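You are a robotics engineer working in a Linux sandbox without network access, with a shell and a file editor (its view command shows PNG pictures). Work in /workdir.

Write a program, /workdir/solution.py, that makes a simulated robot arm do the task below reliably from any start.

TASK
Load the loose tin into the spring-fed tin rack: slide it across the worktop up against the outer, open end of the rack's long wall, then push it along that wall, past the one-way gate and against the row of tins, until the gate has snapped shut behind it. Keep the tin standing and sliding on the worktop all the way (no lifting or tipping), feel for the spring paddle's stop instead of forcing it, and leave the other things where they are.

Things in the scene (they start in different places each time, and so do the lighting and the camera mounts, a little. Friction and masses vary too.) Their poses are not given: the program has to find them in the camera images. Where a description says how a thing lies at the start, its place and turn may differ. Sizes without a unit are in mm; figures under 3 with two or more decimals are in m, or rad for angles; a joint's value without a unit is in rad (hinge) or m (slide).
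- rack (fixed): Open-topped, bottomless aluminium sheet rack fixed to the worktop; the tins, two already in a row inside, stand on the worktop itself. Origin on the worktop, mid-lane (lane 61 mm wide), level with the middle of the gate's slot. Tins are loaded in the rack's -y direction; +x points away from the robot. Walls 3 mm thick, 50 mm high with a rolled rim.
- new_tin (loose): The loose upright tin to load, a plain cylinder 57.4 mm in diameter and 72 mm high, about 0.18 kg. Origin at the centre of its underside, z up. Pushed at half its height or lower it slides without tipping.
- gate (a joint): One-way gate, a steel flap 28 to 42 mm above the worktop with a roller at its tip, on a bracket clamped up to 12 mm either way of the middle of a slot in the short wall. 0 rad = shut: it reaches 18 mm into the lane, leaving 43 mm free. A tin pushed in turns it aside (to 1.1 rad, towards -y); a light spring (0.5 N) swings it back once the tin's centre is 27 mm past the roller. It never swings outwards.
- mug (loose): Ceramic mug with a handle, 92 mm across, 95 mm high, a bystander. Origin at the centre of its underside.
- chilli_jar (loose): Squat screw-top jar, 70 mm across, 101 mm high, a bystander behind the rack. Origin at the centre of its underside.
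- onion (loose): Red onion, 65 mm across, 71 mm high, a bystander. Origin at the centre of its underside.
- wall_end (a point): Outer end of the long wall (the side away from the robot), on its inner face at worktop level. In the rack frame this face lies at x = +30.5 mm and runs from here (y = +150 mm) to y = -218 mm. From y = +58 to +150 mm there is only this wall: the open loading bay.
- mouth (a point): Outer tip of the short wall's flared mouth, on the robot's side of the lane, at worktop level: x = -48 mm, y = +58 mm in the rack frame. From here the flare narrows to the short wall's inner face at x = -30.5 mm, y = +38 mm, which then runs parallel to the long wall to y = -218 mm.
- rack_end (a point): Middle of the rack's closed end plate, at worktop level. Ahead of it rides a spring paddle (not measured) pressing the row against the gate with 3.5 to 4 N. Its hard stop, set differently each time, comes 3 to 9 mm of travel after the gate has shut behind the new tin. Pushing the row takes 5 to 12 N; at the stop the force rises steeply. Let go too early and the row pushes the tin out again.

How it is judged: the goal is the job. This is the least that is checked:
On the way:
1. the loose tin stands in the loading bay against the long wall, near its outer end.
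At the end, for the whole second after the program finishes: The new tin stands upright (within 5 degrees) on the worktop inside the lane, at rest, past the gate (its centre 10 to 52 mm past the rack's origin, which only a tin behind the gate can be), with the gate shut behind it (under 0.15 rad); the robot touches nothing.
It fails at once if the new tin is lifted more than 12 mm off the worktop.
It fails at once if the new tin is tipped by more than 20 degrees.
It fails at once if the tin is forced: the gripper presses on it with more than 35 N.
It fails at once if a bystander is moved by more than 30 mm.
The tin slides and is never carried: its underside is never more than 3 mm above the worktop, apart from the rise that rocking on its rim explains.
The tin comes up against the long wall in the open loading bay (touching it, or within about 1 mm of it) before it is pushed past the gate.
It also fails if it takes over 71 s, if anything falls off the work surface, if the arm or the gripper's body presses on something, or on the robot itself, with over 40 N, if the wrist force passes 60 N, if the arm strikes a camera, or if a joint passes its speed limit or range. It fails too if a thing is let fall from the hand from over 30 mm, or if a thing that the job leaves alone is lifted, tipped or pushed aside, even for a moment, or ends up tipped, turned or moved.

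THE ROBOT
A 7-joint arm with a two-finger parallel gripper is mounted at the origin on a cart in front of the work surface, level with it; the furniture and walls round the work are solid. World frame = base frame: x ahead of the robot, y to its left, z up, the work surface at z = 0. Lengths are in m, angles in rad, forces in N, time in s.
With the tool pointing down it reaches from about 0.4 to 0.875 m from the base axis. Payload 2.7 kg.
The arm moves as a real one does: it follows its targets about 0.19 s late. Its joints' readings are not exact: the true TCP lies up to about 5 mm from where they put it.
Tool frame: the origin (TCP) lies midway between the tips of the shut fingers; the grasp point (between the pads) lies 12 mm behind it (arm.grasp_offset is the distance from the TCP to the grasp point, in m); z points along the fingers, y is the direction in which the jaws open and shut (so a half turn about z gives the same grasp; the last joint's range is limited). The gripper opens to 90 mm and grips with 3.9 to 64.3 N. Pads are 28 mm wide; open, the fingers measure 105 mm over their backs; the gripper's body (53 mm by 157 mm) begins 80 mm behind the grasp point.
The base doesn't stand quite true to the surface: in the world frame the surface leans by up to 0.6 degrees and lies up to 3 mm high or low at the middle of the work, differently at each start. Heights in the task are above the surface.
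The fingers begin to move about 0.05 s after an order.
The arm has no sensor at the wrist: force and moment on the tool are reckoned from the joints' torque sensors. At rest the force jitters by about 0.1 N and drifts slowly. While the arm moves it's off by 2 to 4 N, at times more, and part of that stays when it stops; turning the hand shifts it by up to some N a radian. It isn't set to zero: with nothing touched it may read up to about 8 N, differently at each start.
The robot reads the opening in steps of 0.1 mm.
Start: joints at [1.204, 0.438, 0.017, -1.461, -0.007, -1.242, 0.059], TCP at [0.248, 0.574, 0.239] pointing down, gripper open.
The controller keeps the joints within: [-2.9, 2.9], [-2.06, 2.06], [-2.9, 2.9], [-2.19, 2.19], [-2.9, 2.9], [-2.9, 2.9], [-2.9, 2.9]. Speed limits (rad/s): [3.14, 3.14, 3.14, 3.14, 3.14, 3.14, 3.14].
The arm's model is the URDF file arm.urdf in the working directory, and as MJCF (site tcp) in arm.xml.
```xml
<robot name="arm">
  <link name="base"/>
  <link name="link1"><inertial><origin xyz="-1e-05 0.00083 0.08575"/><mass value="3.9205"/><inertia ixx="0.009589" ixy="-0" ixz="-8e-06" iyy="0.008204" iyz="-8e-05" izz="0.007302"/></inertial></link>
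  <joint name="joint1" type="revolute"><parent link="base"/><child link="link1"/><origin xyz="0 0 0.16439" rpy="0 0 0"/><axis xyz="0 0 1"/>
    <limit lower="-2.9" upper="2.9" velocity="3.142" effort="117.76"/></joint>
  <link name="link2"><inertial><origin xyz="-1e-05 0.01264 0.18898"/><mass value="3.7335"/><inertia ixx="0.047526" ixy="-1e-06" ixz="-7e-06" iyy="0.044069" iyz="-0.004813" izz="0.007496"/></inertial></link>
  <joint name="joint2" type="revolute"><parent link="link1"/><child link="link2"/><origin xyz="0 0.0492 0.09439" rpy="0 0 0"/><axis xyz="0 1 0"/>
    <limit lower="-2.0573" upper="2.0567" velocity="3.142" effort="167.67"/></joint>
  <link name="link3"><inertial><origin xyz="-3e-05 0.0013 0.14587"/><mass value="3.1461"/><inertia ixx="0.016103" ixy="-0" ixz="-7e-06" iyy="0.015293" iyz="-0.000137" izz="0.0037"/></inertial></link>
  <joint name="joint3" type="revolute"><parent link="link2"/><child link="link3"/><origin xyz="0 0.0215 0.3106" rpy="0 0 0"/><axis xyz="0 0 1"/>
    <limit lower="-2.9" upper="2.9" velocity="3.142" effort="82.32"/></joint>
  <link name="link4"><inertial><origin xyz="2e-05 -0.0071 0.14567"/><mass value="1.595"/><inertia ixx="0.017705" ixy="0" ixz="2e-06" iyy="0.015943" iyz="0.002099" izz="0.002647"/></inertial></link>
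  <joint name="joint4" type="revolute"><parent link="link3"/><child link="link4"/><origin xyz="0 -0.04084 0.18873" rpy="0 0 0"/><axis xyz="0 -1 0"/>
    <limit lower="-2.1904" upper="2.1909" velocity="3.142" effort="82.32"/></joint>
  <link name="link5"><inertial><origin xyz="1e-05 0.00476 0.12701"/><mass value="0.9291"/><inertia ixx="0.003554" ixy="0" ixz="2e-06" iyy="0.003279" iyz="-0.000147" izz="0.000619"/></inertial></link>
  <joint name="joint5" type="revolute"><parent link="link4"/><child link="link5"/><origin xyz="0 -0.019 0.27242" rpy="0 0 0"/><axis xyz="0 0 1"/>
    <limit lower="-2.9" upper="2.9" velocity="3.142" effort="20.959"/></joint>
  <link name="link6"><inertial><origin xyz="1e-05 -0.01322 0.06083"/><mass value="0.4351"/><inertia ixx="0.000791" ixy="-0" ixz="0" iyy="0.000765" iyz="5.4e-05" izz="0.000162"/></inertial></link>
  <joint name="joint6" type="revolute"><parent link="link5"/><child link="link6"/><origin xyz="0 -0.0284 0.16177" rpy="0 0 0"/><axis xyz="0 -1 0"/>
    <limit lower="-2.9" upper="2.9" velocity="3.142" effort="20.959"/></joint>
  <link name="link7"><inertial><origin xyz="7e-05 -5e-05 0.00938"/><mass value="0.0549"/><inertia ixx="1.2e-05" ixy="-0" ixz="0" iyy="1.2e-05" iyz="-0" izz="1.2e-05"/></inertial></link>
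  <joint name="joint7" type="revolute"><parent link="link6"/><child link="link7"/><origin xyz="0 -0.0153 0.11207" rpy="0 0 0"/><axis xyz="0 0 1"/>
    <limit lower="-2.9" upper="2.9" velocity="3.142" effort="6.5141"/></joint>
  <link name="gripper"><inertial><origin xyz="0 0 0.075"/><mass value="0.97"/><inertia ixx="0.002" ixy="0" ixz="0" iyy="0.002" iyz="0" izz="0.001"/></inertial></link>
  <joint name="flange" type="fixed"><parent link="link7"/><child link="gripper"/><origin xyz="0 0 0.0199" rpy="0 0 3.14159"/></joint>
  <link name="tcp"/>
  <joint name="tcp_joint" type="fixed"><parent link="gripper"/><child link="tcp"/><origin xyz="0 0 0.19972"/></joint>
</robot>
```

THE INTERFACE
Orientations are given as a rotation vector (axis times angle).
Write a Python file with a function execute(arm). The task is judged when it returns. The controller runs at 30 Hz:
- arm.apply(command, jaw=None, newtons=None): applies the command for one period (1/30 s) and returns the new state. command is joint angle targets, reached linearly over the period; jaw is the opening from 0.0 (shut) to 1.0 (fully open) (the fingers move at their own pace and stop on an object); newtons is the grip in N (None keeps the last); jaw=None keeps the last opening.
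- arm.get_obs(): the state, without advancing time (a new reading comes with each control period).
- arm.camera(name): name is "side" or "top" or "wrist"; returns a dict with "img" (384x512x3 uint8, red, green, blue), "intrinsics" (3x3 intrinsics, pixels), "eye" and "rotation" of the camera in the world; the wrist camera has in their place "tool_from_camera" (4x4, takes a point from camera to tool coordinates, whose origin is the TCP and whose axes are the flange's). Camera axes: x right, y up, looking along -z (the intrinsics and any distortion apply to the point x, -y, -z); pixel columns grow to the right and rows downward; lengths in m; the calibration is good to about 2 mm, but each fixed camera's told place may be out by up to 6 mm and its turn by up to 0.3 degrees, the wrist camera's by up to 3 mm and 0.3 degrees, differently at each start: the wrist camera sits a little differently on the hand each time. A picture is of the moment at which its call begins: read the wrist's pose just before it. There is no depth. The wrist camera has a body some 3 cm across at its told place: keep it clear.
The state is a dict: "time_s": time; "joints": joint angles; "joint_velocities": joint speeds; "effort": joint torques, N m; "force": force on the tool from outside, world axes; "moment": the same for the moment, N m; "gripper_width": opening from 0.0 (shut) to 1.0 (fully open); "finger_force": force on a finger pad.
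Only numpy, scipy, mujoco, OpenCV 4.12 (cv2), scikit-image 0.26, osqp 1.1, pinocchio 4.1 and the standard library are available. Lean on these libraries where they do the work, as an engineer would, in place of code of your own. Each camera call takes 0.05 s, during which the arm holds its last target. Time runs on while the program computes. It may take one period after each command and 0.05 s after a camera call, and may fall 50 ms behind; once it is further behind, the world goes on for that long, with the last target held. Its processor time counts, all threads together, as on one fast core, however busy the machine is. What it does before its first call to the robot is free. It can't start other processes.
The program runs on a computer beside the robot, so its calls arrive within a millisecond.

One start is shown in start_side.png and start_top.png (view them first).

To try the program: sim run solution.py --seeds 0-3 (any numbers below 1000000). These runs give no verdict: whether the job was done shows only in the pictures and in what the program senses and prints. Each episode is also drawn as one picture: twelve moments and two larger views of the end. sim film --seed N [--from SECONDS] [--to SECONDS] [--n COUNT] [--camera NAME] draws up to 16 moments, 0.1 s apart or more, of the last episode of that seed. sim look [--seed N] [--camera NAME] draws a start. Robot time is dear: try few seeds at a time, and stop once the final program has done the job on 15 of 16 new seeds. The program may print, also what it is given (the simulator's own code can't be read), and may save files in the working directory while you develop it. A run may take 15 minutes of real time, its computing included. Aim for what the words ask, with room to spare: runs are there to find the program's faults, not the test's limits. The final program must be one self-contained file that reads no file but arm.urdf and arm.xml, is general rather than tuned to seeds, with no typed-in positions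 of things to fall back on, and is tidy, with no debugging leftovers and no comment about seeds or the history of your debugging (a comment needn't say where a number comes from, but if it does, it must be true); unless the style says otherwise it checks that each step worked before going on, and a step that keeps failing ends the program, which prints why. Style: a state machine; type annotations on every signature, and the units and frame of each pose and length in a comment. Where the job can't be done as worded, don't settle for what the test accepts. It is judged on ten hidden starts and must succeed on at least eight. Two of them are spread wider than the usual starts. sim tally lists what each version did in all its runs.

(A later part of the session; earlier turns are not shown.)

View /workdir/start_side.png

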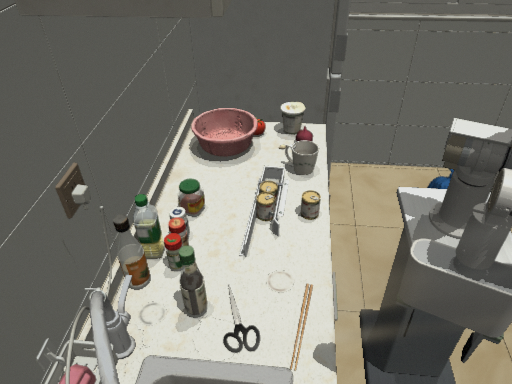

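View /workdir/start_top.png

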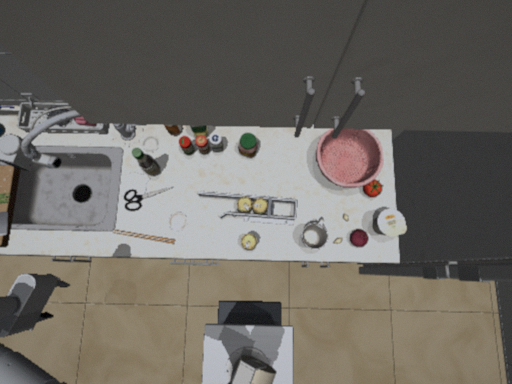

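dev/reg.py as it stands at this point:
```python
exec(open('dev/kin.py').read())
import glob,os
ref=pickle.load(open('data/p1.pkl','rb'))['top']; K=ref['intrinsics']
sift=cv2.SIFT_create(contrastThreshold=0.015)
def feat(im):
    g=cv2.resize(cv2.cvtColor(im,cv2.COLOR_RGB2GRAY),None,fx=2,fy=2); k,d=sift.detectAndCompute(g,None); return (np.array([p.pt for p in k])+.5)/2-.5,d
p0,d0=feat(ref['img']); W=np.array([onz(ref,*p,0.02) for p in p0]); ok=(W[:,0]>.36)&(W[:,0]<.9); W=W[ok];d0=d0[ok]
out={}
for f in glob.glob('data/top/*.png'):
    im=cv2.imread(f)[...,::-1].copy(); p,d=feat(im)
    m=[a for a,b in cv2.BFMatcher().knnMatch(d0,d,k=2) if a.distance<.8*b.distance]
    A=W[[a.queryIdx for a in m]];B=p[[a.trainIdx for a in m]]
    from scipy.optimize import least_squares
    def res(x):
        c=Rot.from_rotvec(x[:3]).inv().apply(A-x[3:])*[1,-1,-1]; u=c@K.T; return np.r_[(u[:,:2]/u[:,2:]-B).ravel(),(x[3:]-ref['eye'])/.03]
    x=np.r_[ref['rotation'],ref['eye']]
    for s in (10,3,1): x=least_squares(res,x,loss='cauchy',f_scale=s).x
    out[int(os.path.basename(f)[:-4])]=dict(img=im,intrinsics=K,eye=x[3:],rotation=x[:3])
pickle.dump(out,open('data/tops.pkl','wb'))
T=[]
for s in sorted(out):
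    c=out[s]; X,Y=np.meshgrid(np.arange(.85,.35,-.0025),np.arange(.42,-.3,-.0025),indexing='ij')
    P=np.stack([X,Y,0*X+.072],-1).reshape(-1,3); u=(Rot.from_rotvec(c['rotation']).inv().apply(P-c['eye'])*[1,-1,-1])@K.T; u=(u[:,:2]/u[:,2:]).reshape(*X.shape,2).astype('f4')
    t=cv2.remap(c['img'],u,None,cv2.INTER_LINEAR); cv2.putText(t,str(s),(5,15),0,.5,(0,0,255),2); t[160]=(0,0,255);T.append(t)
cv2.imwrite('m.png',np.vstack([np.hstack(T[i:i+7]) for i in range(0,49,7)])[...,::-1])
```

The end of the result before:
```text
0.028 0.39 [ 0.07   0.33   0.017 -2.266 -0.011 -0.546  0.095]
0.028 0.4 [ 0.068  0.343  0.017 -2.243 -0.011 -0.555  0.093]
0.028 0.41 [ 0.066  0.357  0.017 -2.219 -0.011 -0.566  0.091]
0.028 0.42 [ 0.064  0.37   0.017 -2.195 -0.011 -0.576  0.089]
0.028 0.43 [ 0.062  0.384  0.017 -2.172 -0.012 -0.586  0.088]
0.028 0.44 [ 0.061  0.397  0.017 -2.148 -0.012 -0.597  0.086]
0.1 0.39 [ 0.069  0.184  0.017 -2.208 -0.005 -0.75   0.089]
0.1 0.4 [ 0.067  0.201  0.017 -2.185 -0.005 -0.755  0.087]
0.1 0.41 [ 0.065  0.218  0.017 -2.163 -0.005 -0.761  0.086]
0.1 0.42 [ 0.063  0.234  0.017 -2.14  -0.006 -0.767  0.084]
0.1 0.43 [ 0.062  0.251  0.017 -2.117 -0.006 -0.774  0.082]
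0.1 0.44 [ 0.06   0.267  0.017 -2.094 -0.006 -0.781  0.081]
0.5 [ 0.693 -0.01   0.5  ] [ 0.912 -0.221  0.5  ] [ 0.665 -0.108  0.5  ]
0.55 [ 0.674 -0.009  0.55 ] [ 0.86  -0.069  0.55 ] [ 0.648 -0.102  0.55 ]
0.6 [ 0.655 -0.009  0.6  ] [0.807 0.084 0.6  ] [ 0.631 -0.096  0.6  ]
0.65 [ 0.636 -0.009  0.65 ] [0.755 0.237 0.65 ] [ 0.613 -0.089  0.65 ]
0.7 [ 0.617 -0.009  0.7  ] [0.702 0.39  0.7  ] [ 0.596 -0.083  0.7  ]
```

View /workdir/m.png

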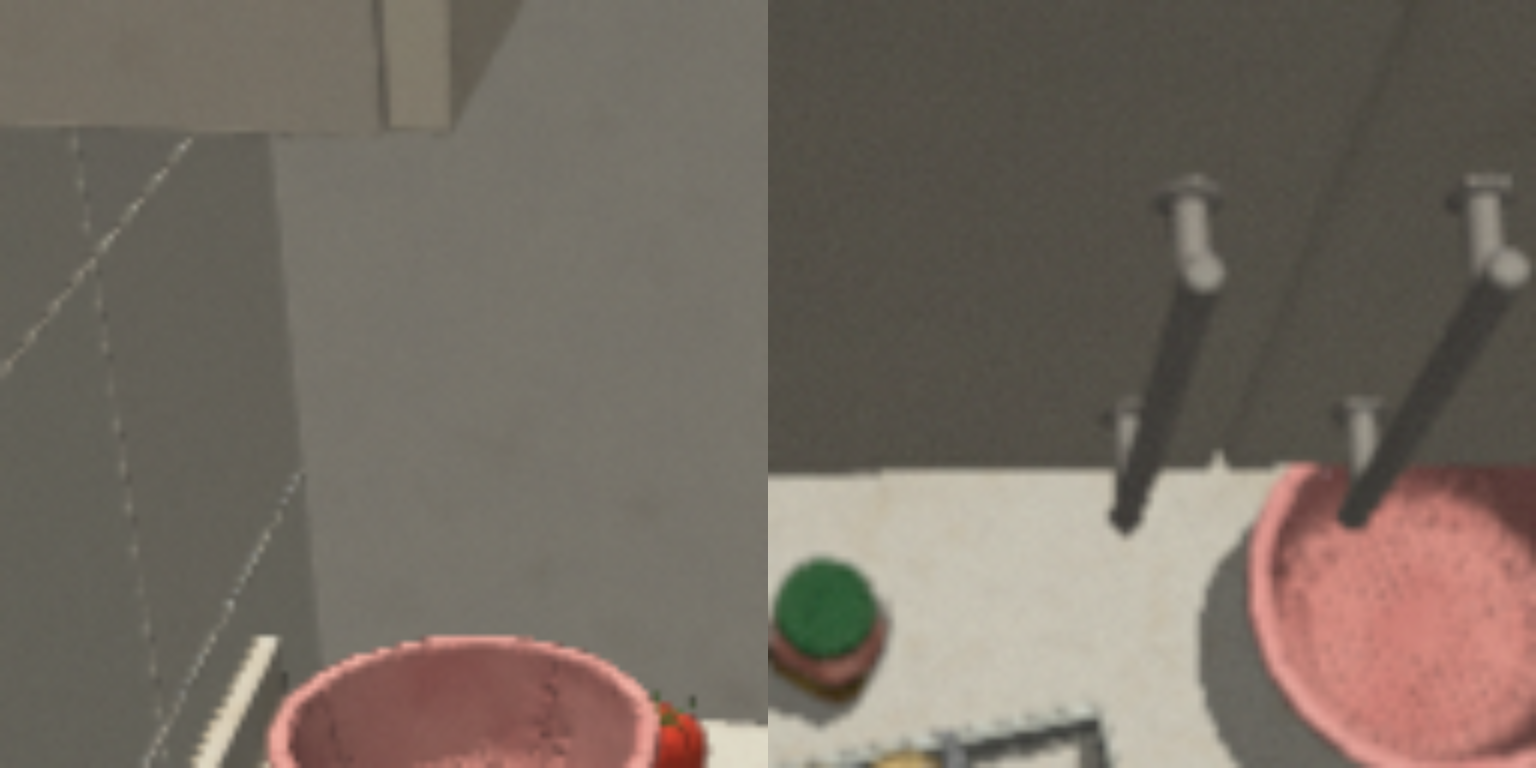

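```bash
cd /workdir; python3 -c "
exec(open('dev/kin.py').read())
np.set_printoptions(precision=3,suppress=True)
for q3 in (-1.3,-1.1,-.9,-.6,-.3,0,.3,.6):
  q=Q0.copy();q[0]=0
  for k in np.linspace(0,q3,10): q[2]=k; q=ik(np.array([.5,0,.028]),down(0),q)
  for x in (.7,.40,.36):
    q=ik(np.array([x,0,.028]),down(0),q); print(q3,x,q,D.xpos[3])
"
```

```text
-1.3 0.7 [ 0.533  1.336 -1.3   -1.219  1.253 -1.406 -0.628] [0.224 0.214 0.331]
-1.3 0.4 [ 0.88   1.093 -1.3   -2.023  1.223 -1.143 -1.   ] [0.121 0.258 0.402]
-1.3 0.36 [ 0.921  1.048 -1.3   -2.116  1.218 -1.096 -1.036] [0.107 0.257 0.414]
-1.1 0.7 [ 0.511  1.213 -1.1   -1.233  1.057 -1.282 -0.559] [0.219 0.204 0.367]
-1.1 0.4 [ 0.837  0.874 -1.1   -2.039  1.024 -0.927 -0.841] [0.107 0.224 0.458]
-1.1 0.36 [ 0.877  0.817 -1.1   -2.132  1.015 -0.871 -0.858] [0.09  0.219 0.471]
-0.9 0.7 [ 0.468  1.1   -0.9   -1.256  0.858 -1.175 -0.472] [0.215 0.188 0.4  ]
-0.9 0.4 [ 0.751  0.702 -0.9   -2.064  0.81  -0.774 -0.658] [0.098 0.189 0.496]
-0.9 0.36 [ 0.788  0.642 -0.9   -2.158  0.794 -0.717 -0.656] [0.081 0.182 0.508]
-0.6 0.7 [ 0.364  0.954 -0.6   -1.302  0.559 -1.052 -0.314] [0.212 0.156 0.438]
-0.6 0.4 [ 0.565  0.524 -0.6   -2.116  0.493 -0.64  -0.377] [0.094 0.143 0.528]
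-0.6 0.36 [ 0.592  0.465 -0.6   -2.211  0.472 -0.591 -0.358] [0.076 0.136 0.536]
-0.3 0.7 [ 0.22   0.845 -0.3   -1.362  0.27  -0.975 -0.137] [0.211 0.12  0.465]
-0.3 0.4 [ 0.334  0.414 -0.3   -2.177  0.219 -0.579 -0.126] [0.095 0.108 0.543]
-0.3 0.36 [ 0.351  0.357 -0.3   -2.271  0.203 -0.537 -0.106] [0.078 0.104 0.55 ]
0 0.7 [ 0.047  0.773  0.    -1.429 -0.    -0.939  0.047] [0.213 0.081 0.481]
0 0.4 [ 0.082  0.346  0.    -2.239 -0.    -0.556  0.082] [0.099 0.079 0.551]
0 0.36 [ 0.091  0.292  0.    -2.332  0.    -0.518  0.091] [0.083 0.079 0.556]
0.3 0.7 [-0.145  0.741  0.3   -1.497 -0.249 -0.941  0.229] [0.218 0.04  0.488]
0.3 0.4 [-0.175  0.309  0.3   -2.299 -0.172 -0.553  0.258] [0.105 0.053 0.555]
0.3 0.36 [-0.171  0.253  0.3   -2.39  -0.151 -0.514  0.252] [0.089 0.056 0.559]
0.6 0.7 [-0.341  0.75   0.6   -1.562 -0.481 -0.981  0.405] [ 0.223 -0.004  0.486]
0.6 0.4 [-0.428  0.295  0.6   -2.355 -0.312 -0.564  0.418] [0.111 0.027 0.556]
0.6 0.36 [-0.427  0.234  0.6   -2.443 -0.267 -0.519  0.393] [0.095 0.034 0.561]
```

```bash
cd /workdir; cat > solution.py <<'E'
"""Load the loose tin into the spring-fed rack by pushing it over the worktop.

The tin is never grasped. It crosses the worktop nested between the edges of the half-open
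fingers, and goes down the lane ahead of the shut fingers, which leave the gate room to close.

Units are m, rad, N and s throughout. Frames:
  world  the arm's base: x ahead, y left, z up.
  rack   origin mid-lane at the gate's slot: +x towards the long wall, tins load towards -y.
  tool   origin at the TCP: z along the fingers, y across the jaws, x towards the wrist camera.
"""
import itertools
from dataclasses import dataclass, replace
from enum import Enum, auto
from typing import Any, Callable, Optional

import cv2
import mujoco
import numpy as np
from scipy import ndimage, optimize
from scipy.spatial import cKDTree
from scipy.spatial.transform import Rotation
from skimage.feature import peak_local_max

Array = np.ndarray

# The things (m; points and coordinates in the rack frame).
TIN_RADIUS = 0.0287
TIN_HEIGHT = 0.072
HALF_LANE = 0.0305
WALL_HEIGHT = 0.050
WALL_THICKNESS = 0.003
RIM_RADIUS = 0.0025
WALL_END_Y = 0.150
RACK_END_Y = -0.218
MOUTH = (-0.048, 0.058)
THROAT_Y = 0.038
# The walls' inner faces, from the long wall's outer end round to the mouth.
RACK_OUTLINE = np.array([(HALF_LANE, WALL_END_Y), (HALF_LANE, RACK_END_Y),
                         (-HALF_LANE, RACK_END_Y), (-HALF_LANE, THROAT_Y), MOUTH])
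ON_WALL_X = HALF_LANE - TIN_RADIUS  # centre of a tin that touches the long wall
PAST_ROLLER = 0.027                 # from the gate's roller to the centre of the tin it holds
BAY_Y = 0.122                       # where the tin is to meet the long wall

# The hand (lengths in m, heights above the worktop, angles in rad).
FULL_OPENING = 0.090
PAD_HALF_WIDTH = 0.014
FINGER_THICKNESS = 0.010
NEST_GAP = 0.034                    # opening at which the fingers' edges cradle the tin
NEST_REACH = PAD_HALF_WIDTH + np.sqrt(TIN_RADIUS**2 - NEST_GAP**2 / 4)  # TCP to tin's axis
SHUT_REACH = PAD_HALF_WIDTH + TIN_RADIUS                                # the same, fingers shut
STANDOFF = 0.012                    # room left behind the tin when going down or up
PUSH_HEIGHT = 0.026
HOVER_HEIGHT = 0.115
PUSH_PITCH = 0.07                   # the tips lead, so that only they touch the tin
WALL_BIAS = 0.09                    # turn of the shut fingers that keeps the tin on the long wall
GATE_DODGE_X = 0.003                # rack x of the fingers' leading edge beside the gate
ELBOW_SWIVEL = -1.0                 # joint 3; lets the hand work close to the base

# Speeds (m/s, rad/s) and times (s).
TRAVEL_SPEED = 0.30
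DESCENT_SPEED = 0.08
SLIDE_SPEED = 0.05
ROW_SPEED = 0.025
FEEL_SPEED = 0.005
TURN_SPEED = 1.5
PERIOD = 1 / 30
RAMP_TIME = 0.4
ARM_LAG = 0.19
SETTLE_TIME = 0.4
TIME_LIMIT = 71.0

# Forces (N).
JAW_FORCE = 20.0
TOUCH_FORCE = 4.0                   # steep rise that marks the wall or the paddle's stop
BLOCKED_FORCE = 10.0                # resistance that ends a move which should be free
ROW_FORCE_LIMIT = 20.0              # resistance that ends any push on the row

MAX_FAILURES = 3                    # of any one state


class StepFailed(Exception):
    """A step did not have the effect it should have had."""


def unit(angle: Any) -> Array:
    """Horizontal unit vector(s) for angle(s) in rad."""
    return np.stack([np.cos(angle), np.sin(angle)], axis=-1)


def at_height(xy: Array, z: float) -> Array:
    """Points (..., 2) raised to height z (m, any z-up frame)."""
    return np.concatenate([xy, np.full(xy.shape[:-1] + (1,), z)], axis=-1)


def grid(xs: Array, ys: Array) -> Array:
    """All (x, y) pairs, shaped (len(xs), len(ys), 2)."""
    return np.stack(np.meshgrid(xs, ys, indexing="ij"), axis=-1)


def along(start: Array, end: Array, step: float) -> Array:
    """Points about step (m) apart on a segment, its ends included."""
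    return np.linspace(start, end, int(np.linalg.norm(end - start) / step) + 2)


@dataclass(frozen=True)
class Rack:
    """The rack's pose in the world frame."""
    origin: Array   # world xy, m
    yaw: float      # rad about world z
    floor: float    # world z of the worktop under it, m

    def axes(self) -> Array:
        """Rows: the rack's x and y axes in the world frame."""
        return unit(np.array([self.yaw, self.yaw + np.pi / 2]))

    def to_world(self, xy: Any) -> Array:
        """Rack xy to world xy (m)."""
        return self.origin + np.asarray(xy) @ self.axes()

    def from_world(self, xy: Array) -> Array:
        """World xy to rack xy (m)."""
        return (xy - self.origin) @ self.axes().T


# ---------------------------------------------------------------------------------- vision

@dataclass(frozen=True)
class View:
    """A picture and the pose it was taken from."""
    img: Array
    intrinsics: Array   # pixels
    eye: Array          # world, m
    rotation: Array     # 3x3, camera to world

    def shifted(self, offset: Array) -> "View":
        """The same picture with the eye moved by offset (m, camera x and y)."""
        return replace(self, eye=self.eye + self.rotation[:, :2] @ offset)

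    def project(self, points: Array) -> Array:
        """World points (m) to (column, row) pixels."""
        rays = ((points - self.eye) @ self.rotation * (1, -1, -1)) @ self.intrinsics.T
        return rays[..., :2] / rays[..., 2:]

    def on_plane(self, pixels: Array, z: float) -> Array:
        """World xy (m) at which the pixels' rays reach world height z (m)."""
        rays = at_height(pixels, 1.0) @ np.linalg.inv(self.intrinsics).T
        rays = (rays * (1, -1, -1)) @ self.rotation.T
        return self.eye[:2] + rays[..., :2] * (z - self.eye[2]) / rays[..., 2:]

    def goldness(self) -> Array:
        """Per pixel, how like the lids' colour it is, in light or in shade."""
        red, green, blue = cv2.split(self.img.astype(np.float32))
        yellow = np.minimum(red, green) - blue - 0.5 * np.abs(red - green)
        return np.clip(yellow / (np.maximum(red, green) + 10), 0.0, 0.35)

    def log_brightness(self) -> Array:
        """Brightness on a scale on which shade does not weaken an edge."""
        return np.log(cv2.GaussianBlur(self.img.mean(2, dtype=np.float32), (0, 0), 0.6) + 10)


def sample(image: Array, pixels: Array) -> Array:
    """Image values at (column, row) pixels; NaN outside the picture."""
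    return ndimage.map_coordinates(image, [pixels[..., 1], pixels[..., 0]], order=1, cval=np.nan)


def find_lids(view: View, low: Array, high: Array, z: float) -> list[Array]:
    """Rough centres of the gold discs in a box at height z, clearest first (all world, m)."""
    step = 0.002  # m
    cells = grid(np.arange(low[0], high[0], step), np.arange(low[1], high[1], step))
    gold = sample(view.goldness(), view.project(at_height(cells, z)))
    radius = step * np.linalg.norm(grid(np.arange(-20, 21), np.arange(-20, 21)), axis=-1)
    inside = (radius > 0.4 * TIN_RADIUS) & (radius < 0.95 * TIN_RADIUS)
    outside = (radius > 1.05 * TIN_RADIUS) & (radius < 1.35 * TIN_RADIUS)
    match = cv2.filter2D(np.nan_to_num(gold), -1, inside / inside.sum() - outside / outside.sum())
    peaks = peak_local_max(match, min_distance=int(TIN_RADIUS / step), threshold_abs=0.06)
    return [cells[i, j] for i, j in peaks]


def fit_lid(view: View, guess: Array, z: float, search: float) -> tuple[Array, Array]:
    """Centre and outline pixels of the lid at height z within search of guess (all world, m)."""
    margin = search + 1.5 * TIN_RADIUS
    lids = find_lids(view, guess - margin, guess + margin, z)
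    lids = [lid for lid in lids if np.linalg.norm(lid - guess) < search]
    if not lids:
        raise StepFailed("the wrist camera sees no lid where one should be")
    radii = TIN_RADIUS + np.arange(-0.007, 0.007, 0.00025)
    spokes = lids[0] + unit(np.arange(0, 2 * np.pi, 0.07))[:, None] * radii[:, None]
    gold = sample(view.goldness(), view.project(at_height(spokes, z)))
    slope = np.nan_to_num(ndimage.gaussian_filter1d(gold, 2.5, order=1))
    edge = spokes[np.arange(len(spokes)), slope.argmin(axis=1)]
    fit = optimize.least_squares(lambda c: np.linalg.norm(edge - c[:2], axis=1) - c[2],
                                 np.r_[lids[0], TIN_RADIUS], loss="cauchy", f_scale=0.0005)
    on_circle = np.abs(fit.fun) < 0.001
    if on_circle.mean() < 0.45 or abs(fit.x[2] - TIN_RADIUS) > 0.003:
        raise StepFailed("the lid's outline is not that of an upright tin")
    return fit.x[:2], view.project(at_height(edge[on_circle], z))


def rack_from_row(row: Array, floor: float) -> Rack:
    """Rough rack pose from the centres of its two tins (world xy, m), the outer one first."""
    outward = (row[0] - row[1]) / np.linalg.norm(row[0] - row[1])
    return Rack(row[0] + PAST_ROLLER * outward, np.arctan2(-outward[0], outward[1]), floor)


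def find_tins(top: View) -> tuple[Array, Array]:
    """The row's two tins, the outer one first, and the loose tin (world xy, m)."""
    reach_low, reach_high = np.array([0.33, -0.45]), np.array([0.82, 0.45])  # world xy, m
    lids = find_lids(top, reach_low, reach_high, TIN_HEIGHT)
    for pair in itertools.combinations(lids, 2):
        if abs(np.linalg.norm(pair[0] - pair[1]) - 2 * TIN_RADIUS) > 0.012:
            continue
        row = np.array(sorted(pair, key=lambda centre: -centre[1]))
        rack = rack_from_row(row, 0.0)
        for lid in lids:
            x, y = rack.from_world(lid)
            if y > THROAT_Y or (x < -HALF_LANE and y > RACK_END_Y):
                return row, lid
    raise StepFailed("the top camera does not show two racked tins and a loose one")


def triangulate_row(views: list[View], row: Array) -> tuple[Array, float, Array]:
    """Fit the row's lids in wrist views taken with the hand turned different ways.

    Returns their centres (world xy, m), the worktop's height (world z, m) and the error in
    the camera's told place (camera x and y, m).
    """
    outlines = [(view, tin, fit_lid(view, row[tin], TIN_HEIGHT, 0.027)[1])
                for view in views for tin in range(2)]

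    def misfit(p: Array) -> Array:
        centres, floor, offset, radius = p[:4].reshape(2, 2), p[4], p[5:7], p[7]
        return np.concatenate([
            np.linalg.norm(view.shifted(offset).on_plane(pixels, floor + TIN_HEIGHT)
                           - centres[tin], axis=1) - radius for view, tin, pixels in outlines])

    fit = optimize.least_squares(misfit, np.r_[row.ravel(), 0, 0, 0, TIN_RADIUS],
                                 loss="soft_l1", f_scale=0.0005)
    if np.median(np.abs(fit.fun)) > 0.0015 or np.abs(fit.x[4:7]).max() > 0.015:
        raise StepFailed("the wrist views of the row do not agree")
    return fit.x[:4].reshape(2, 2), float(fit.x[4]), fit.x[5:7]


def rim_contrast(views: list[View], images: list[Array], rack: Rack, poses: Array,
                 wall: int) -> Array:
    """How clearly (0 to 1) both edges of one wall's rolled rim show, for each trial pose.

    poses holds rows of (x, y, yaw) in m and rad, in the frame of the given rack.
    """
    start, end = RACK_OUTLINE[wall], RACK_OUTLINE[wall + 1]
    tangent = (end - start) / np.linalg.norm(end - start)
    outward = np.array([-tangent[1], tangent[0]])
    rim = np.linspace(start, end, 40 if abs(tangent[1]) > 0.99 else 10) + outward * WALL_THICKNESS / 2
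    turn = np.stack([unit(poses[:, 2]), unit(poses[:, 2] + np.pi / 2)], axis=1)
    points = at_height(rack.to_world(rim @ turn + poses[:, None, :2]), rack.floor + WALL_HEIGHT)
    contrast = np.zeros(len(poses))
    for view, image in zip(views, images):
        pixels = view.project(points)
        run = pixels[:, -1:] - pixels[:, :1]
        normal = run[..., ::-1] * (1, -1) / np.linalg.norm(run, axis=-1, keepdims=True)
        depth = (view.eye - points) @ view.rotation[:, 2:]
        half_width = RIM_RADIUS * view.intrinsics[0, 0] / depth
        for side in (normal, -normal):
            step = (sample(image, pixels + side * (half_width + 1))
                    - sample(image, pixels + side * (half_width - 1)))
            contrast += np.tanh(np.abs(np.nan_to_num(step)) / 0.15).mean(axis=1)
    return contrast / (2 * len(views))


def fit_rack(views: list[View], rough: Rack) -> Rack:
    """Refine the rack's pose by matching its rims to the edges in the wrist views."""
    images = [view.log_brightness() for view in views]

    def best(rack: Rack, walls: tuple[int, int], xs: Any, ys: Any, yaws: Any) -> tuple[Rack, float]:
        poses = np.array(list(itertools.product(xs, ys, yaws)))
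        score = np.mean([rim_contrast(views, images, rack, poses, wall) for wall in walls], axis=0)
        pose = poses[score.argmax()]
        return Rack(rack.to_world(pose[:2]), rack.yaw + pose[2], rack.floor), score.max()

    side_walls, cross_walls = (0, 2), (1, 3)
    rack, _ = best(rough, side_walls, np.linspace(-0.006, 0.006, 13), [0], np.linspace(-0.1, 0.1, 35))
    rack, across = best(rack, side_walls, np.linspace(-0.001, 0.001, 9), [0], np.linspace(-0.006, 0.006, 9))
    rack, lengthwise = best(rack, cross_walls, [0], np.linspace(-0.018, 0.018, 73), [0])
    print("contrast", across, lengthwise)
    return rack


# ---------------------------------------------------------------------------------- motion
# A hand pose is an array (x, y, z, heading, pitch): the TCP in the world frame (m), the
# direction of the tool's x axis about world z (rad), and how far the fingertips are swung
# forward from straight down (rad).

def tool_rotation(pose: Array) -> Array:
    """Tool-to-world rotation matrix of a hand pose."""
    return Rotation.from_euler("ZYX", [pose[3], -pose[4], np.pi]).as_matrix()


def push_pose(rack: Rack, point: Array, heading: float, behind: float) -> Array:
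    """Hand pose at pushing height, behind (m) a point (rack xy, m), facing heading (rack, rad)."""
    xy = rack.to_world(point - behind * unit(heading))
    return np.r_[xy, rack.floor + PUSH_HEIGHT, rack.yaw + heading, PUSH_PITCH]


class Robot:
    """Straight hand moves, force readings and pictures on top of the joint interface."""

    def __init__(self, arm: Any) -> None:
        self.arm = arm
        self.model = mujoco.MjModel.from_xml_path("arm.xml")
        self.data = mujoco.MjData(self.model)
        self.obs = arm.get_obs()
        self.joints = np.array(self.obs["joints"])  # last command, rad
        tcp, rotation = self.forward(self.joints)
        self.pose = np.r_[tcp, np.arctan2(rotation[1, 0], rotation[0, 0]), 0.0]  # last command
        self.forces = [self.obs["force"]]  # one per period; world, N

    def forward(self, joints: Array) -> tuple[Array, Array]:
        """TCP (world, m) and tool-to-world rotation for joint angles (rad)."""
        self.data.qpos[:] = joints
        mujoco.mj_kinematics(self.model, self.data)
        site = self.data.site("tcp")
        return site.xpos.copy(), site.xmat.reshape(3, 3).copy()

    def inverse(self, pose: Array, swivel: float = ELBOW_SWIVEL) -> Optional[Array]:
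        """Joint angles (rad) for a hand pose with joint 3 at swivel; None if out of reach."""
        joints, goal, jacobian = self.joints.copy(), tool_rotation(pose), np.zeros((6, 7))
        joints[2] = swivel
        joints[6] -= pose[3] - self.pose[3]
        for _ in range(40):
            tcp, rotation = self.forward(joints)
            error = np.r_[pose[:3] - tcp, Rotation.from_matrix(goal @ rotation.T).as_rotvec()]
            if np.abs(error).max() < 1e-5:
                return joints if np.all(np.abs(joints) < self.model.jnt_range[:, 1] - 0.02) else None
            mujoco.mj_comPos(self.model, self.data)
            mujoco.mj_jacSite(self.model, self.data, jacobian[:3], jacobian[3:], self.model.site("tcp").id)
            jacobian[:, 2] = 0.0
            step = np.linalg.lstsq(jacobian, error, rcond=1e-4)[0]
            joints += step / max(1.0, np.abs(step).max() / 0.3)
        return None

    def tcp(self) -> Array:
        """Where the joints' readings put the TCP (world, m)."""
        return self.forward(self.obs["joints"])[0]

    def force(self, ago: float = 0.0, span: float = 0.1) -> Array:
        """Mean force on the tool (world, N) over span (s), ending ago (s) before now."""
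        end = max(1, len(self.forces) - round(ago / PERIOD))
        return np.mean(self.forces[max(0, end - round(span / PERIOD)):end], axis=0)

    def tick(self, opening: Optional[float] = None) -> None:
        """Send the joint command for one period, and a new opening of the jaws (m) if given."""
        jaw = None if opening is None else opening / FULL_OPENING
        self.obs = self.arm.apply(self.joints, jaw, JAW_FORCE)
        self.forces.append(self.obs["force"])

    def move(self, goal: Array, speed: float, stop: Optional[Callable[[], bool]] = None,
             settle: float = SETTLE_TIME) -> bool:
        """Go straight to a hand pose at speed (m/s), then wait settle (s).

        Returns True if stop() cut the move short. The command is then wound back by the arm's
        lag, to where the hand was at that moment.
        """
        start, swivel = self.pose, self.joints[2]
        duration = max(np.linalg.norm(goal[:3] - start[:3]) / speed,
                       np.abs(goal[3:] - start[3:]).max() / TURN_SPEED, PERIOD)
        rate = np.convolve(np.ones(int(np.ceil(duration / PERIOD))), np.hanning(RAMP_TIME / PERIOD + 2)[1:-1])
        sent = [(self.pose, self.joints)]
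        for share in np.r_[np.cumsum(rate) / rate.sum(), np.ones(round(settle / PERIOD))]:
            pose = start + share * (goal - start)
            joints = self.inverse(pose, swivel + share * (ELBOW_SWIVEL - swivel))
            if joints is None:
                raise StepFailed(f"the hand cannot reach {np.round(pose, 3)}")
            self.pose, self.joints = pose, joints
            self.tick()
            if stop is not None and stop():
                for self.pose, self.joints in sent[-round(ARM_LAG / PERIOD)::2][::-1]:
                    self.tick()
                return True
            sent.append((pose, joints))
        return False

    def resisted(self, direction: Array, limit: float) -> Callable[[], bool]:
        """A test for the force against direction (world unit vector) growing by limit (N) from now."""
        zero = self.force()
        return lambda: bool((zero - self.force()) @ direction > limit)

    def hit_solid(self, direction: Array) -> bool:
        """Whether the force against direction (world unit vector) has just risen steeply."""
        return bool((self.force(ago=0.6, span=0.4) - self.force()) @ direction > TOUCH_FORCE)

    def top_view(self) -> View:
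        """A picture from the overhead camera."""
        shot = self.arm.camera("top")
        return View(shot["img"], shot["intrinsics"], shot["eye"],
                    Rotation.from_rotvec(shot["rotation"]).as_matrix())

    def wrist_view(self) -> View:
        """A picture from the wrist camera, at its told place on the hand."""
        tcp, rotation = self.forward(self.arm.get_obs()["joints"])
        shot = self.arm.camera("wrist")
        mount = shot["tool_from_camera"]
        return View(shot["img"], shot["intrinsics"], tcp + rotation @ mount[:3, 3], rotation @ mount[:3, :3])


# -------------------------------------------------------------------------------- planning
# Points are rack xy (m), headings are in the rack frame (rad).

BAY = np.array([ON_WALL_X, BAY_Y])
WALLS = cKDTree(np.vstack([along(a, b, 0.003) for a, b in zip(RACK_OUTLINE, RACK_OUTLINE[1:])]))


def heading_to(start: Array, end: Array) -> float:
    """Direction from start to end."""
    return float(np.arctan2(end[1] - start[1], end[0] - start[0]))


def clearance(start: Array, end: Array) -> float:
    """Least room (m) between the walls and the tin or the fingers in a slide from start to end."""
    heading = heading_to(start, end)
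    ahead, aside = unit(heading), unit(heading + np.pi / 2) * (NEST_GAP / 2 + FINGER_THICKNESS)
    track = along(start - (NEST_REACH + STANDOFF + PAD_HALF_WIDTH) * ahead,
                  end - (NEST_REACH - PAD_HALF_WIDTH) * ahead, 0.008)
    fingers = WALLS.query(np.vstack([track + aside, track, track - aside]))[0].min()
    tin = WALLS.query(along(start, end, 0.008)[1:])[0].min() - TIN_RADIUS
    return float(min(fingers, tin) - WALL_THICKNESS)


def faces_bay(tin: Array, slant: float, room: float) -> bool:
    """Whether a slide from tin to the bay is within slant of square to the wall and has room (m)."""
    heading = heading_to(tin, BAY)
    short_of_wall = BAY - 0.03 * unit(heading)
    if tin[0] > short_of_wall[0]:
        return tin[0] < HALF_LANE and abs(tin[1] - BAY_Y) < 0.012
    return abs(heading) < slant and clearance(tin, short_of_wall) > room


def plan_waypoint(robot: Robot, rack: Rack, tin: Array) -> Array:
    """Where to slide the tin first, so that one more straight slide takes it to the wall."""
    def cost(point: Array) -> float:
        length = np.linalg.norm(point - tin) + np.linalg.norm(BAY - point)
        return length + 0.1 * abs(heading_to(point, BAY)) + 20 * max(0.0, 0.015 - clearance(tin, point))

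    def in_reach(start: Array, end: Array) -> bool:
        pose = push_pose(rack, start, heading_to(start, end), NEST_REACH + 2 * STANDOFF)
        return robot.inverse(pose) is not None

    points = grid(np.arange(-0.20, -0.035, 0.01), BAY_Y + np.linspace(-0.04, 0.04, 9)).reshape(-1, 2)
    points = [p for p in points if np.linalg.norm(p - tin) > 0.025 and faces_bay(p, 0.25, 0.015)]
    for point in sorted(points, key=cost):
        if clearance(tin, point) > 0.002 and in_reach(tin, point) and in_reach(point, BAY):
            return point
    raise StepFailed("there is no clear way from the tin to the loading bay")


# --------------------------------------------------------------------------- state machine

class State(Enum):
    SURVEY = auto()
    CHOOSE = auto()
    LINE_UP = auto()
    SLIDE_TO_WALL = auto()
    PUSH_PAST_GATE = auto()
    DONE = auto()


class Loader:
    """The job as a state machine: each state checks its own result and names the next."""

    rack: Rack              # as measured
    tin: Array              # the loose tin's centre as last known; rack xy, m
    held_y: float           # centre of a tin resting against the shut gate; rack y, m
    camera_error: Array     # the wrist camera's true place less its told one; camera xy, m

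    def __init__(self, robot: Robot) -> None:
        self.robot = robot
        self.surveyed = False
        self.touched_wall = False

    def run(self) -> None:
        """Step through the states until the tin is loaded or a step keeps failing."""
        # Each state's action and the time (s) that must be left to begin it.
        steps = {State.SURVEY: (self.survey, 12.0), State.CHOOSE: (self.choose, 0.0),
                 State.LINE_UP: (self.line_up, 12.0), State.SLIDE_TO_WALL: (self.slide_to_wall, 14.0),
                 State.PUSH_PAST_GATE: (self.push_past_gate, 16.0)}
        failures = dict.fromkeys(steps, 0)
        state = State.SURVEY
        while state is not State.DONE:
            action, needed = steps[state]
            now = self.robot.obs["time_s"]
            if now + needed > TIME_LIMIT:
                print(f"Giving up: no time is left for {state.name}.")
                return
            print(f"{now:5.1f} s  {state.name}")
            try:
                state = action()
            except StepFailed as reason:
                print(f"{state.name} failed: {reason}.")
                failures[state] += 1
                self.withdraw()
                if failures[state] == MAX_FAILURES:
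                    print(f"Giving up: {state.name} failed {MAX_FAILURES} times.")
                    return
                state = State.CHOOSE if self.surveyed else State.SURVEY
        print("The tin is loaded.")

    def survey(self) -> State:
        """Find the tins from above, then measure the rack with the wrist camera."""
        row, loose = find_tins(self.robot.top_view())
        rough = rack_from_row(row, 0.0)
        views = []
        # TCP (rack xy and height, m), heading (rack, rad) and pitch (rad) of each view.
        for x, y, z, heading, pitch in ((-0.03, 0.05, 0.20, -1.4, 0.2), (-0.07, -0.03, 0.22, 0.0, 0.3),
                                        (-0.03, -0.06, 0.20, 1.4, 0.1)):
            self.robot.move(np.r_[rough.to_world((x, y)), z, rough.yaw + heading, pitch], TRAVEL_SPEED)
            views.append(self.robot.wrist_view())
        row, floor, self.camera_error = triangulate_row(views, row)
        self.rack = fit_rack([view.shifted(self.camera_error) for view in views], rack_from_row(row, floor))
        self.held_y = self.rack.from_world(row[0])[1]
        self.tin = self.rack.from_world(loose)
        self.surveyed = True
        print(self.rack, self.camera_error, self.rack.from_world(row), self.tin)
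        return State.CHOOSE

    def choose(self) -> State:
        """Pick the push that suits where the tin is."""
        if self.touched_wall and abs(self.tin[0]) < 0.01:
            return State.PUSH_PAST_GATE
        start = push_pose(self.rack, self.tin, heading_to(self.tin, BAY), NEST_REACH + 1.5 * STANDOFF)
        if faces_bay(self.tin, 0.4, 0.010) and self.robot.inverse(start) is not None:
            return State.SLIDE_TO_WALL
        return State.LINE_UP

    def line_up(self) -> State:
        """Slide the tin to a place in front of the loading bay."""
        goal = plan_waypoint(self.robot, self.rack, self.tin)
        self.hover(heading_to(self.tin, goal), NEST_REACH, NEST_GAP)
        goal = plan_waypoint(self.robot, self.rack, self.tin)
        heading = heading_to(self.tin, goal)
        self.descend(heading, NEST_REACH)
        self.slide(goal, heading)
        self.withdraw()
        self.look_at_tin()
        if np.linalg.norm(self.tin - goal) > 0.012:
            raise StepFailed("the tin did not follow the fingers")
        return State.CHOOSE

    def slide_to_wall(self) -> State:
        """Slide the tin into the bay and on until the long wall is felt."""
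        self.hover(np.clip(heading_to(self.tin, BAY), -0.45, 0.45), NEST_REACH, NEST_GAP)
        heading = np.clip(heading_to(self.tin, BAY), -0.45, 0.45)
        self.descend(heading, NEST_REACH)
        self.slide(BAY - 0.007 * unit(heading), heading)
        ahead = self.direction(heading)
        blocked = self.robot.resisted(ahead, BLOCKED_FORCE)
        felt = self.push(BAY + 0.007 * unit(heading), heading, NEST_REACH, FEEL_SPEED,
                         lambda: self.robot.hit_solid(ahead) or blocked())
        print("felt", self.tin)
        self.withdraw()
        self.look_at_tin()
        if not felt:
            raise StepFailed("the long wall was not felt")
        if abs(self.tin[0] - ON_WALL_X) > 0.002 or abs(self.tin[1] - BAY_Y) > 0.02:
            raise StepFailed("the tin does not stand against the wall in the bay")
        self.touched_wall = True
        return State.PUSH_PAST_GATE

    def push_past_gate(self) -> State:
        """Push the tin along the wall to the paddle's stop, let go, and see that the gate holds it."""
        heading = -np.pi / 2 + WALL_BIAS
        lane_x = GATE_DODGE_X + TIN_RADIUS * np.sin(WALL_BIAS)  # rack x aimed at, m
        self.hover(heading, SHUT_REACH, 0.0)
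        self.descend(heading, SHUT_REACH)
        ahead = self.direction(-np.pi / 2)
        overloaded = self.robot.resisted(ahead, ROW_FORCE_LIMIT)
        if self.push(np.array([lane_x, self.held_y + 0.005]), heading, SHUT_REACH, ROW_SPEED, overloaded):
            raise StepFailed("the tin jammed before it had passed the gate")
        felt = self.push(np.array([lane_x, self.held_y - 0.018]), heading, SHUT_REACH, FEEL_SPEED,
                         lambda: self.robot.hit_solid(ahead) or overloaded())
        print("felt", self.tin, self.tin[1] - self.held_y)
        self.withdraw(0.015, STANDOFF + 0.008)
        self.look_at_tin()
        if not felt:
            raise StepFailed("the paddle's stop was not felt")
        if self.tin[1] > self.held_y + 0.003:
            raise StepFailed("the gate did not hold the tin")
        return State.DONE

    def direction(self, heading: float) -> Array:
        """World unit vector for a heading (rack, rad)."""
        return at_height(unit(self.rack.yaw + heading), 0.0)

    def raised(self, pose: Array) -> Array:
        """The hand pose above the given one that clears the tins and the bystanders."""
        return np.r_[pose[:2], self.rack.floor + HOVER_HEIGHT, pose[3:]]

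    def look_at_tin(self) -> None:
        """Measure the loose tin's place with the wrist camera."""
        view = self.robot.wrist_view().shifted(self.camera_error)
        centre, _ = fit_lid(view, self.rack.to_world(self.tin), self.rack.floor + TIN_HEIGHT, 0.035)
        self.tin = self.rack.from_world(centre)
        print("tin", self.tin)

    def hover(self, heading: float, reach: float, opening: float) -> None:
        """Go above the start of a push (rack heading, rad; reach and opening, m) and find the tin."""
        self.robot.tick(opening)
        self.robot.move(self.raised(push_pose(self.rack, self.tin, heading, reach + STANDOFF)), TRAVEL_SPEED)
        self.look_at_tin()

    def descend(self, heading: float, reach: float) -> None:
        """Lower the fingers behind the tin (rack heading, rad; reach, m)."""
        pose = push_pose(self.rack, self.tin, heading, reach + STANDOFF)
        self.robot.move(self.raised(pose), TRAVEL_SPEED, settle=ARM_LAG)
        landed = self.robot.resisted(np.array([0.0, 0.0, -1.0]), BLOCKED_FORCE)
        if self.robot.move(pose, DESCENT_SPEED, landed, settle=ARM_LAG):
            self.robot.move(self.raised(pose), DESCENT_SPEED)
            raise StepFailed("the fingers came down on something")

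    def push(self, goal: Array, heading: float, reach: float, speed: float, stop: Callable[[], bool]) -> bool:
        """Push the tin towards goal (rack xy, m) at speed (m/s); True if stop() ended the push."""
        stopped = self.robot.move(push_pose(self.rack, goal, heading, reach), speed, stop, settle=0.0)
        self.tin = self.rack.from_world(self.robot.tcp()[:2]) + reach * unit(heading)
        return stopped

    def slide(self, goal: Array, heading: float) -> None:
        """Slide the nested tin over open worktop to goal (rack xy, m; rack heading, rad)."""
        blocked = self.robot.resisted(self.direction(heading), BLOCKED_FORCE)
        if self.push(goal, heading, NEST_REACH, SLIDE_SPEED, blocked):
            raise StepFailed("something blocks the tin's way")

    def withdraw(self, speed: float = SLIDE_SPEED, distance: float = STANDOFF) -> None:
        """If the hand is down, back it off the tin by distance (m) at speed (m/s) and raise it."""
        pose = self.robot.pose.copy()
        if not self.surveyed or pose[2] > self.rack.floor + TIN_HEIGHT:
            return
        pose[:2] -= distance * unit(pose[3])
        self.robot.move(pose, speed, settle=0.0)
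        self.robot.move(self.raised(pose), TRAVEL_SPEED / 2)


def execute(arm: Any) -> None:
    """Do the job with the given arm."""
    cv2.setNumThreads(1)
    Loader(Robot(arm)).run()
E
cat > dev/tail.py <<'E'

_exec=execute
def execute(arm):
    import pickle
    np.set_printoptions(precision=4,suppress=True)
    L={'log':[],'cams':[]}
    class P:
        def get_obs(s): return arm.get_obs()
        def apply(s,q,j=None,n=None):
            o=arm.apply(q,j,n); L['log'].append((q.copy(),o)); return o
        def camera(s,n):
            o=arm.get_obs(); c=arm.camera(n); L['cams'].append((n,o,c)); return c
    cv2.setNumThreads(1)
    ld=Loader(Robot(P()))
    try: ld.run()
    finally:
        if hasattr(ld,'rack'): L['rack']=(ld.rack.origin,ld.rack.yaw,ld.rack.floor); L['held']=ld.held_y; L['ce']=ld.camera_error
        k='%d'%(abs(L['cams'][0][2]['eye'][0])*1e7); print('key',k)
        pickle.dump(L,open('data/r_%s.pkl'%k,'wb'))
E
cat > dev/run.sh <<'E'
cat solution.py dev/tail.py > dev/rec.py; sim run dev/rec.py --seeds $1
E
cat > dev/t_top.py <<'E'
import sys; sys.path.insert(0,'.')
from solution import *
import pickle,time
np.set_printoptions(precision=3,suppress=True)
class A:
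    def get_obs(s): return dict(joints=np.array([.7,.8,-1,-1.8,.9,-.9,-.7]),force=np.zeros(3))
rb=Robot(A())
for s,c in sorted(pickle.load(open('data/tops.pkl','rb')).items()):
    v=View(c['img'],c['intrinsics'],c['eye'],Rotation.from_rotvec(c['rotation']).as_matrix())
    t=time.time(); n=len(find_lids(v,np.array([.33,-.45]),np.array([.82,.45]),.072)); row,l=find_tins(v); r=rack_from_row(row,0); p=r.from_world(l)
    w=None if faces_bay(p,.4,.01) else plan_waypoint(rb,r,p)
    print(s,n,r.origin,round(r.yaw,2),round(np.linalg.norm(row[0]-row[1]),3),l,p,w,'' if w is None else (round(heading_to(p,w),2),round(clearance(p,w),3)),round(time.time()-t,2))
E
python3 dev/t_top.py
```

```text
1 3 [0.631 0.066] 0.2 0.059 [0.496 0.038] [-0.138 -0.001] [-0.07   0.122] (1.07, 0.018) 0.07
2 3 [0.619 0.067] -0.17 0.059 [0.524 0.166] [-0.11   0.082] None  0.04
3 3 [0.576 0.111] -0.0 0.056 [0.502 0.264] [-0.074  0.153] None  0.04
4 3 [0.633 0.032] -0.2 0.059 [0.546 0.282] [-0.136  0.227] [-0.04   0.122] (-0.83, 0.033) 0.06
5 4 [0.635 0.021] -0.1 0.06 [0.478 0.194] [-0.173  0.157] None  0.04
6 3 [0.613 0.045] -0.03 0.058 [0.468 0.14 ] [-0.148  0.09 ] None  0.04
7 3 [0.643 0.015] 0.17 0.059 [0.53  0.084] [-0.1    0.088] None  0.04
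8 3 [0.668 0.019] 0.07 0.058 [0.542 0.06 ] [-0.123  0.05 ] [-0.05   0.122] (0.78, 0.015) 0.06
9 4 [0.659 0.087] 0.11 0.056 [0.546 0.094] [-0.112  0.019] [-0.08   0.122] (1.27, 0.018) 0.06
10 3 [0.633 0.025] -0.18 0.057 [0.542 0.166] [-0.114  0.123] None  0.04
11 3 [0.598 0.109] -0.14 0.059 [0.426 0.054] [-0.163 -0.078] [-0.07   0.122] (1.14, 0.015) 0.06
12 3 [ 0.642 -0.013] -0.13 0.061 [0.598 0.164] [-0.067  0.17 ] [-0.04   0.122] (-1.06, 0.033) 0.06
13 3 [0.635 0.011] -0.1 0.058 [0.516 0.184] [-0.136  0.16 ] None  0.04
14 3 [0.65  0.051] 0.14 0.059 [0.566 0.25 ] [-0.056  0.209] [-0.04   0.122] (-1.39, 0.033) 0.06
15 3 [0.618 0.045] -0.07 0.058 [0.472 0.138] [-0.152  0.083] None  0.04
16 3 [0.656 0.001] -0.07 0.058 [0.546 0.01 ] [-0.11   0.001] [-0.08   0.122] (1.33, 0.015) 0.06
17 3 [0.651 0.045] -0.1 0.058 [0.43  0.072] [-0.222  0.004] [-0.04   0.122] (0.57, 0.018) 0.06
18 3 [0.616 0.05 ] -0.21 0.057 [0.578 0.234] [-0.075  0.172] [-0.04   0.122] (-0.95, 0.033) 0.06
19 3 [0.6   0.098] -0.21 0.057 [0.482 0.1  ] [-0.115 -0.023] [-0.09   0.122] (1.4, 0.021) 0.06
20 3 [ 0.623 -0.047] -0.03 0.06 [0.498 0.106] [-0.13   0.149] None  0.04
21 3 [ 0.656 -0.019] -0.17 0.061 [0.588 0.228] [-0.108  0.233] [-0.04   0.122] (-1.02, 0.033) 0.06
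22 3 [0.637 0.061] 0.04 0.056 [0.522 0.   ] [-0.117 -0.057] [-0.09   0.122] (1.42, 0.019) 0.06
23 3 [0.633 0.047] -0.17 0.059 [0.556 0.172] [-0.097  0.111] None  0.04
24 3 [0.65  0.005] -0.0 0.06 [0.452 0.106] [-0.198  0.101] None  0.04
25 3 [ 0.587 -0.035] -0.03 0.058 [0.502 0.078] [-0.089  0.11 ] None  0.04
26 3 [0.558 0.057] 0.07 0.058 [0.428 0.12 ] [-0.125  0.072] [-0.04   0.122] (0.53, 0.019) 0.06
27 3 [ 0.619 -0.043] -0.1 0.058 [0.532 0.164] [-0.108  0.197] [-0.04   0.122] (-0.84, 0.033) 0.06
28 3 [ 0.619 -0.021] 0.17 0.059 [0.47  0.216] [-0.107  0.259] [-0.04   0.122] (-1.12, 0.033) 0.06
29 3 [0.561 0.079] 0.03 0.058 [ 0.426 -0.004] [-0.138 -0.078] [-0.08   0.122] (1.29, 0.017) 0.06
30 3 [ 0.601 -0.013] 0.04 0.056 [0.492 0.22 ] [-0.101  0.237] [-0.04   0.122] (-1.08, 0.033) 0.06
31 3 [ 0.63  -0.043] -0.07 0.06 [0.522 0.126] [-0.119  0.162] None  0.03
32 3 [0.604 0.117] -0.07 0.06 [0.548 0.296] [-0.068  0.175] [-0.04   0.122] (-1.09, 0.033) 0.06
33 3 [0.62  0.011] -0.07 0.058 [0.558 0.174] [-0.073  0.158] [-0.04   0.122] (-0.84, 0.033) 0.06
34 3 [0.623 0.019] 0.03 0.058 [0.446 0.09 ] [-0.175  0.077] None  0.04
35 3 [ 0.562 -0.015] 0.17 0.061 [0.468 0.154] [-0.064  0.182] [-0.04   0.122] (-1.19, 0.033) 0.06
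36 3 [0.634 0.089] -0.07 0.058 [0.488 0.168] [-0.151  0.069] None  0.03
37 4 [0.643 0.121] 0.04 0.056 [0.494 0.072] [-0.151 -0.044] [-0.07   0.122] (1.12, 0.016) 0.06
38 3 [0.635 0.063] -0.03 0.058 [0.594 0.26 ] [-0.048  0.195] [-0.04   0.122] (-1.47, 0.033) 0.06
39 3 [0.633 0.001] -0.1 0.06 [0.546 0.136] [-0.1    0.126] None  0.04
40 3 [ 0.663 -0.007] -0.03 0.058 [0.59  0.178] [-0.079  0.182] [-0.04   0.122] (-0.99, 0.033) 0.06
41 3 [0.613 0.061] 0.1 0.058 [0.438 0.11 ] [-0.169  0.067] None  0.04
42 3 [0.606 0.025] 0.07 0.056 [0.49  0.216] [-0.102  0.199] [-0.04   0.122] (-0.89, 0.033) 0.06
43 3 [ 0.61  -0.019] -0.07 0.06 [0.56  0.108] [-0.058  0.123] None  0.04
44 3 [0.647 0.047] 0.17 0.059 [0.572 0.162] [-0.055  0.127] None  0.04
45 3 [0.651 0.125] 0.1 0.06 [0.534 0.032] [-0.126 -0.081] [-0.09   0.122] (1.4, 0.021) 0.06
46 4 [0.667 0.025] 0.03 0.058 [0.466 0.2  ] [-0.195  0.182] None  0.04
47 3 [ 0.627 -0.039] -0.17 0.059 [0.554 0.092] [-0.094  0.117] None  0.04
48 3 [ 0.57  -0.021] 0.07 0.06 [0.492 0.138] [-0.067  0.164] [-0.04   0.122] (-0.99, 0.033) 0.06
999 3 [0.576 0.059] -0.07 0.056 [0.44  0.014] [-0.132 -0.055] [-0.08   0.122] (1.28, 0.017) 0.06
```

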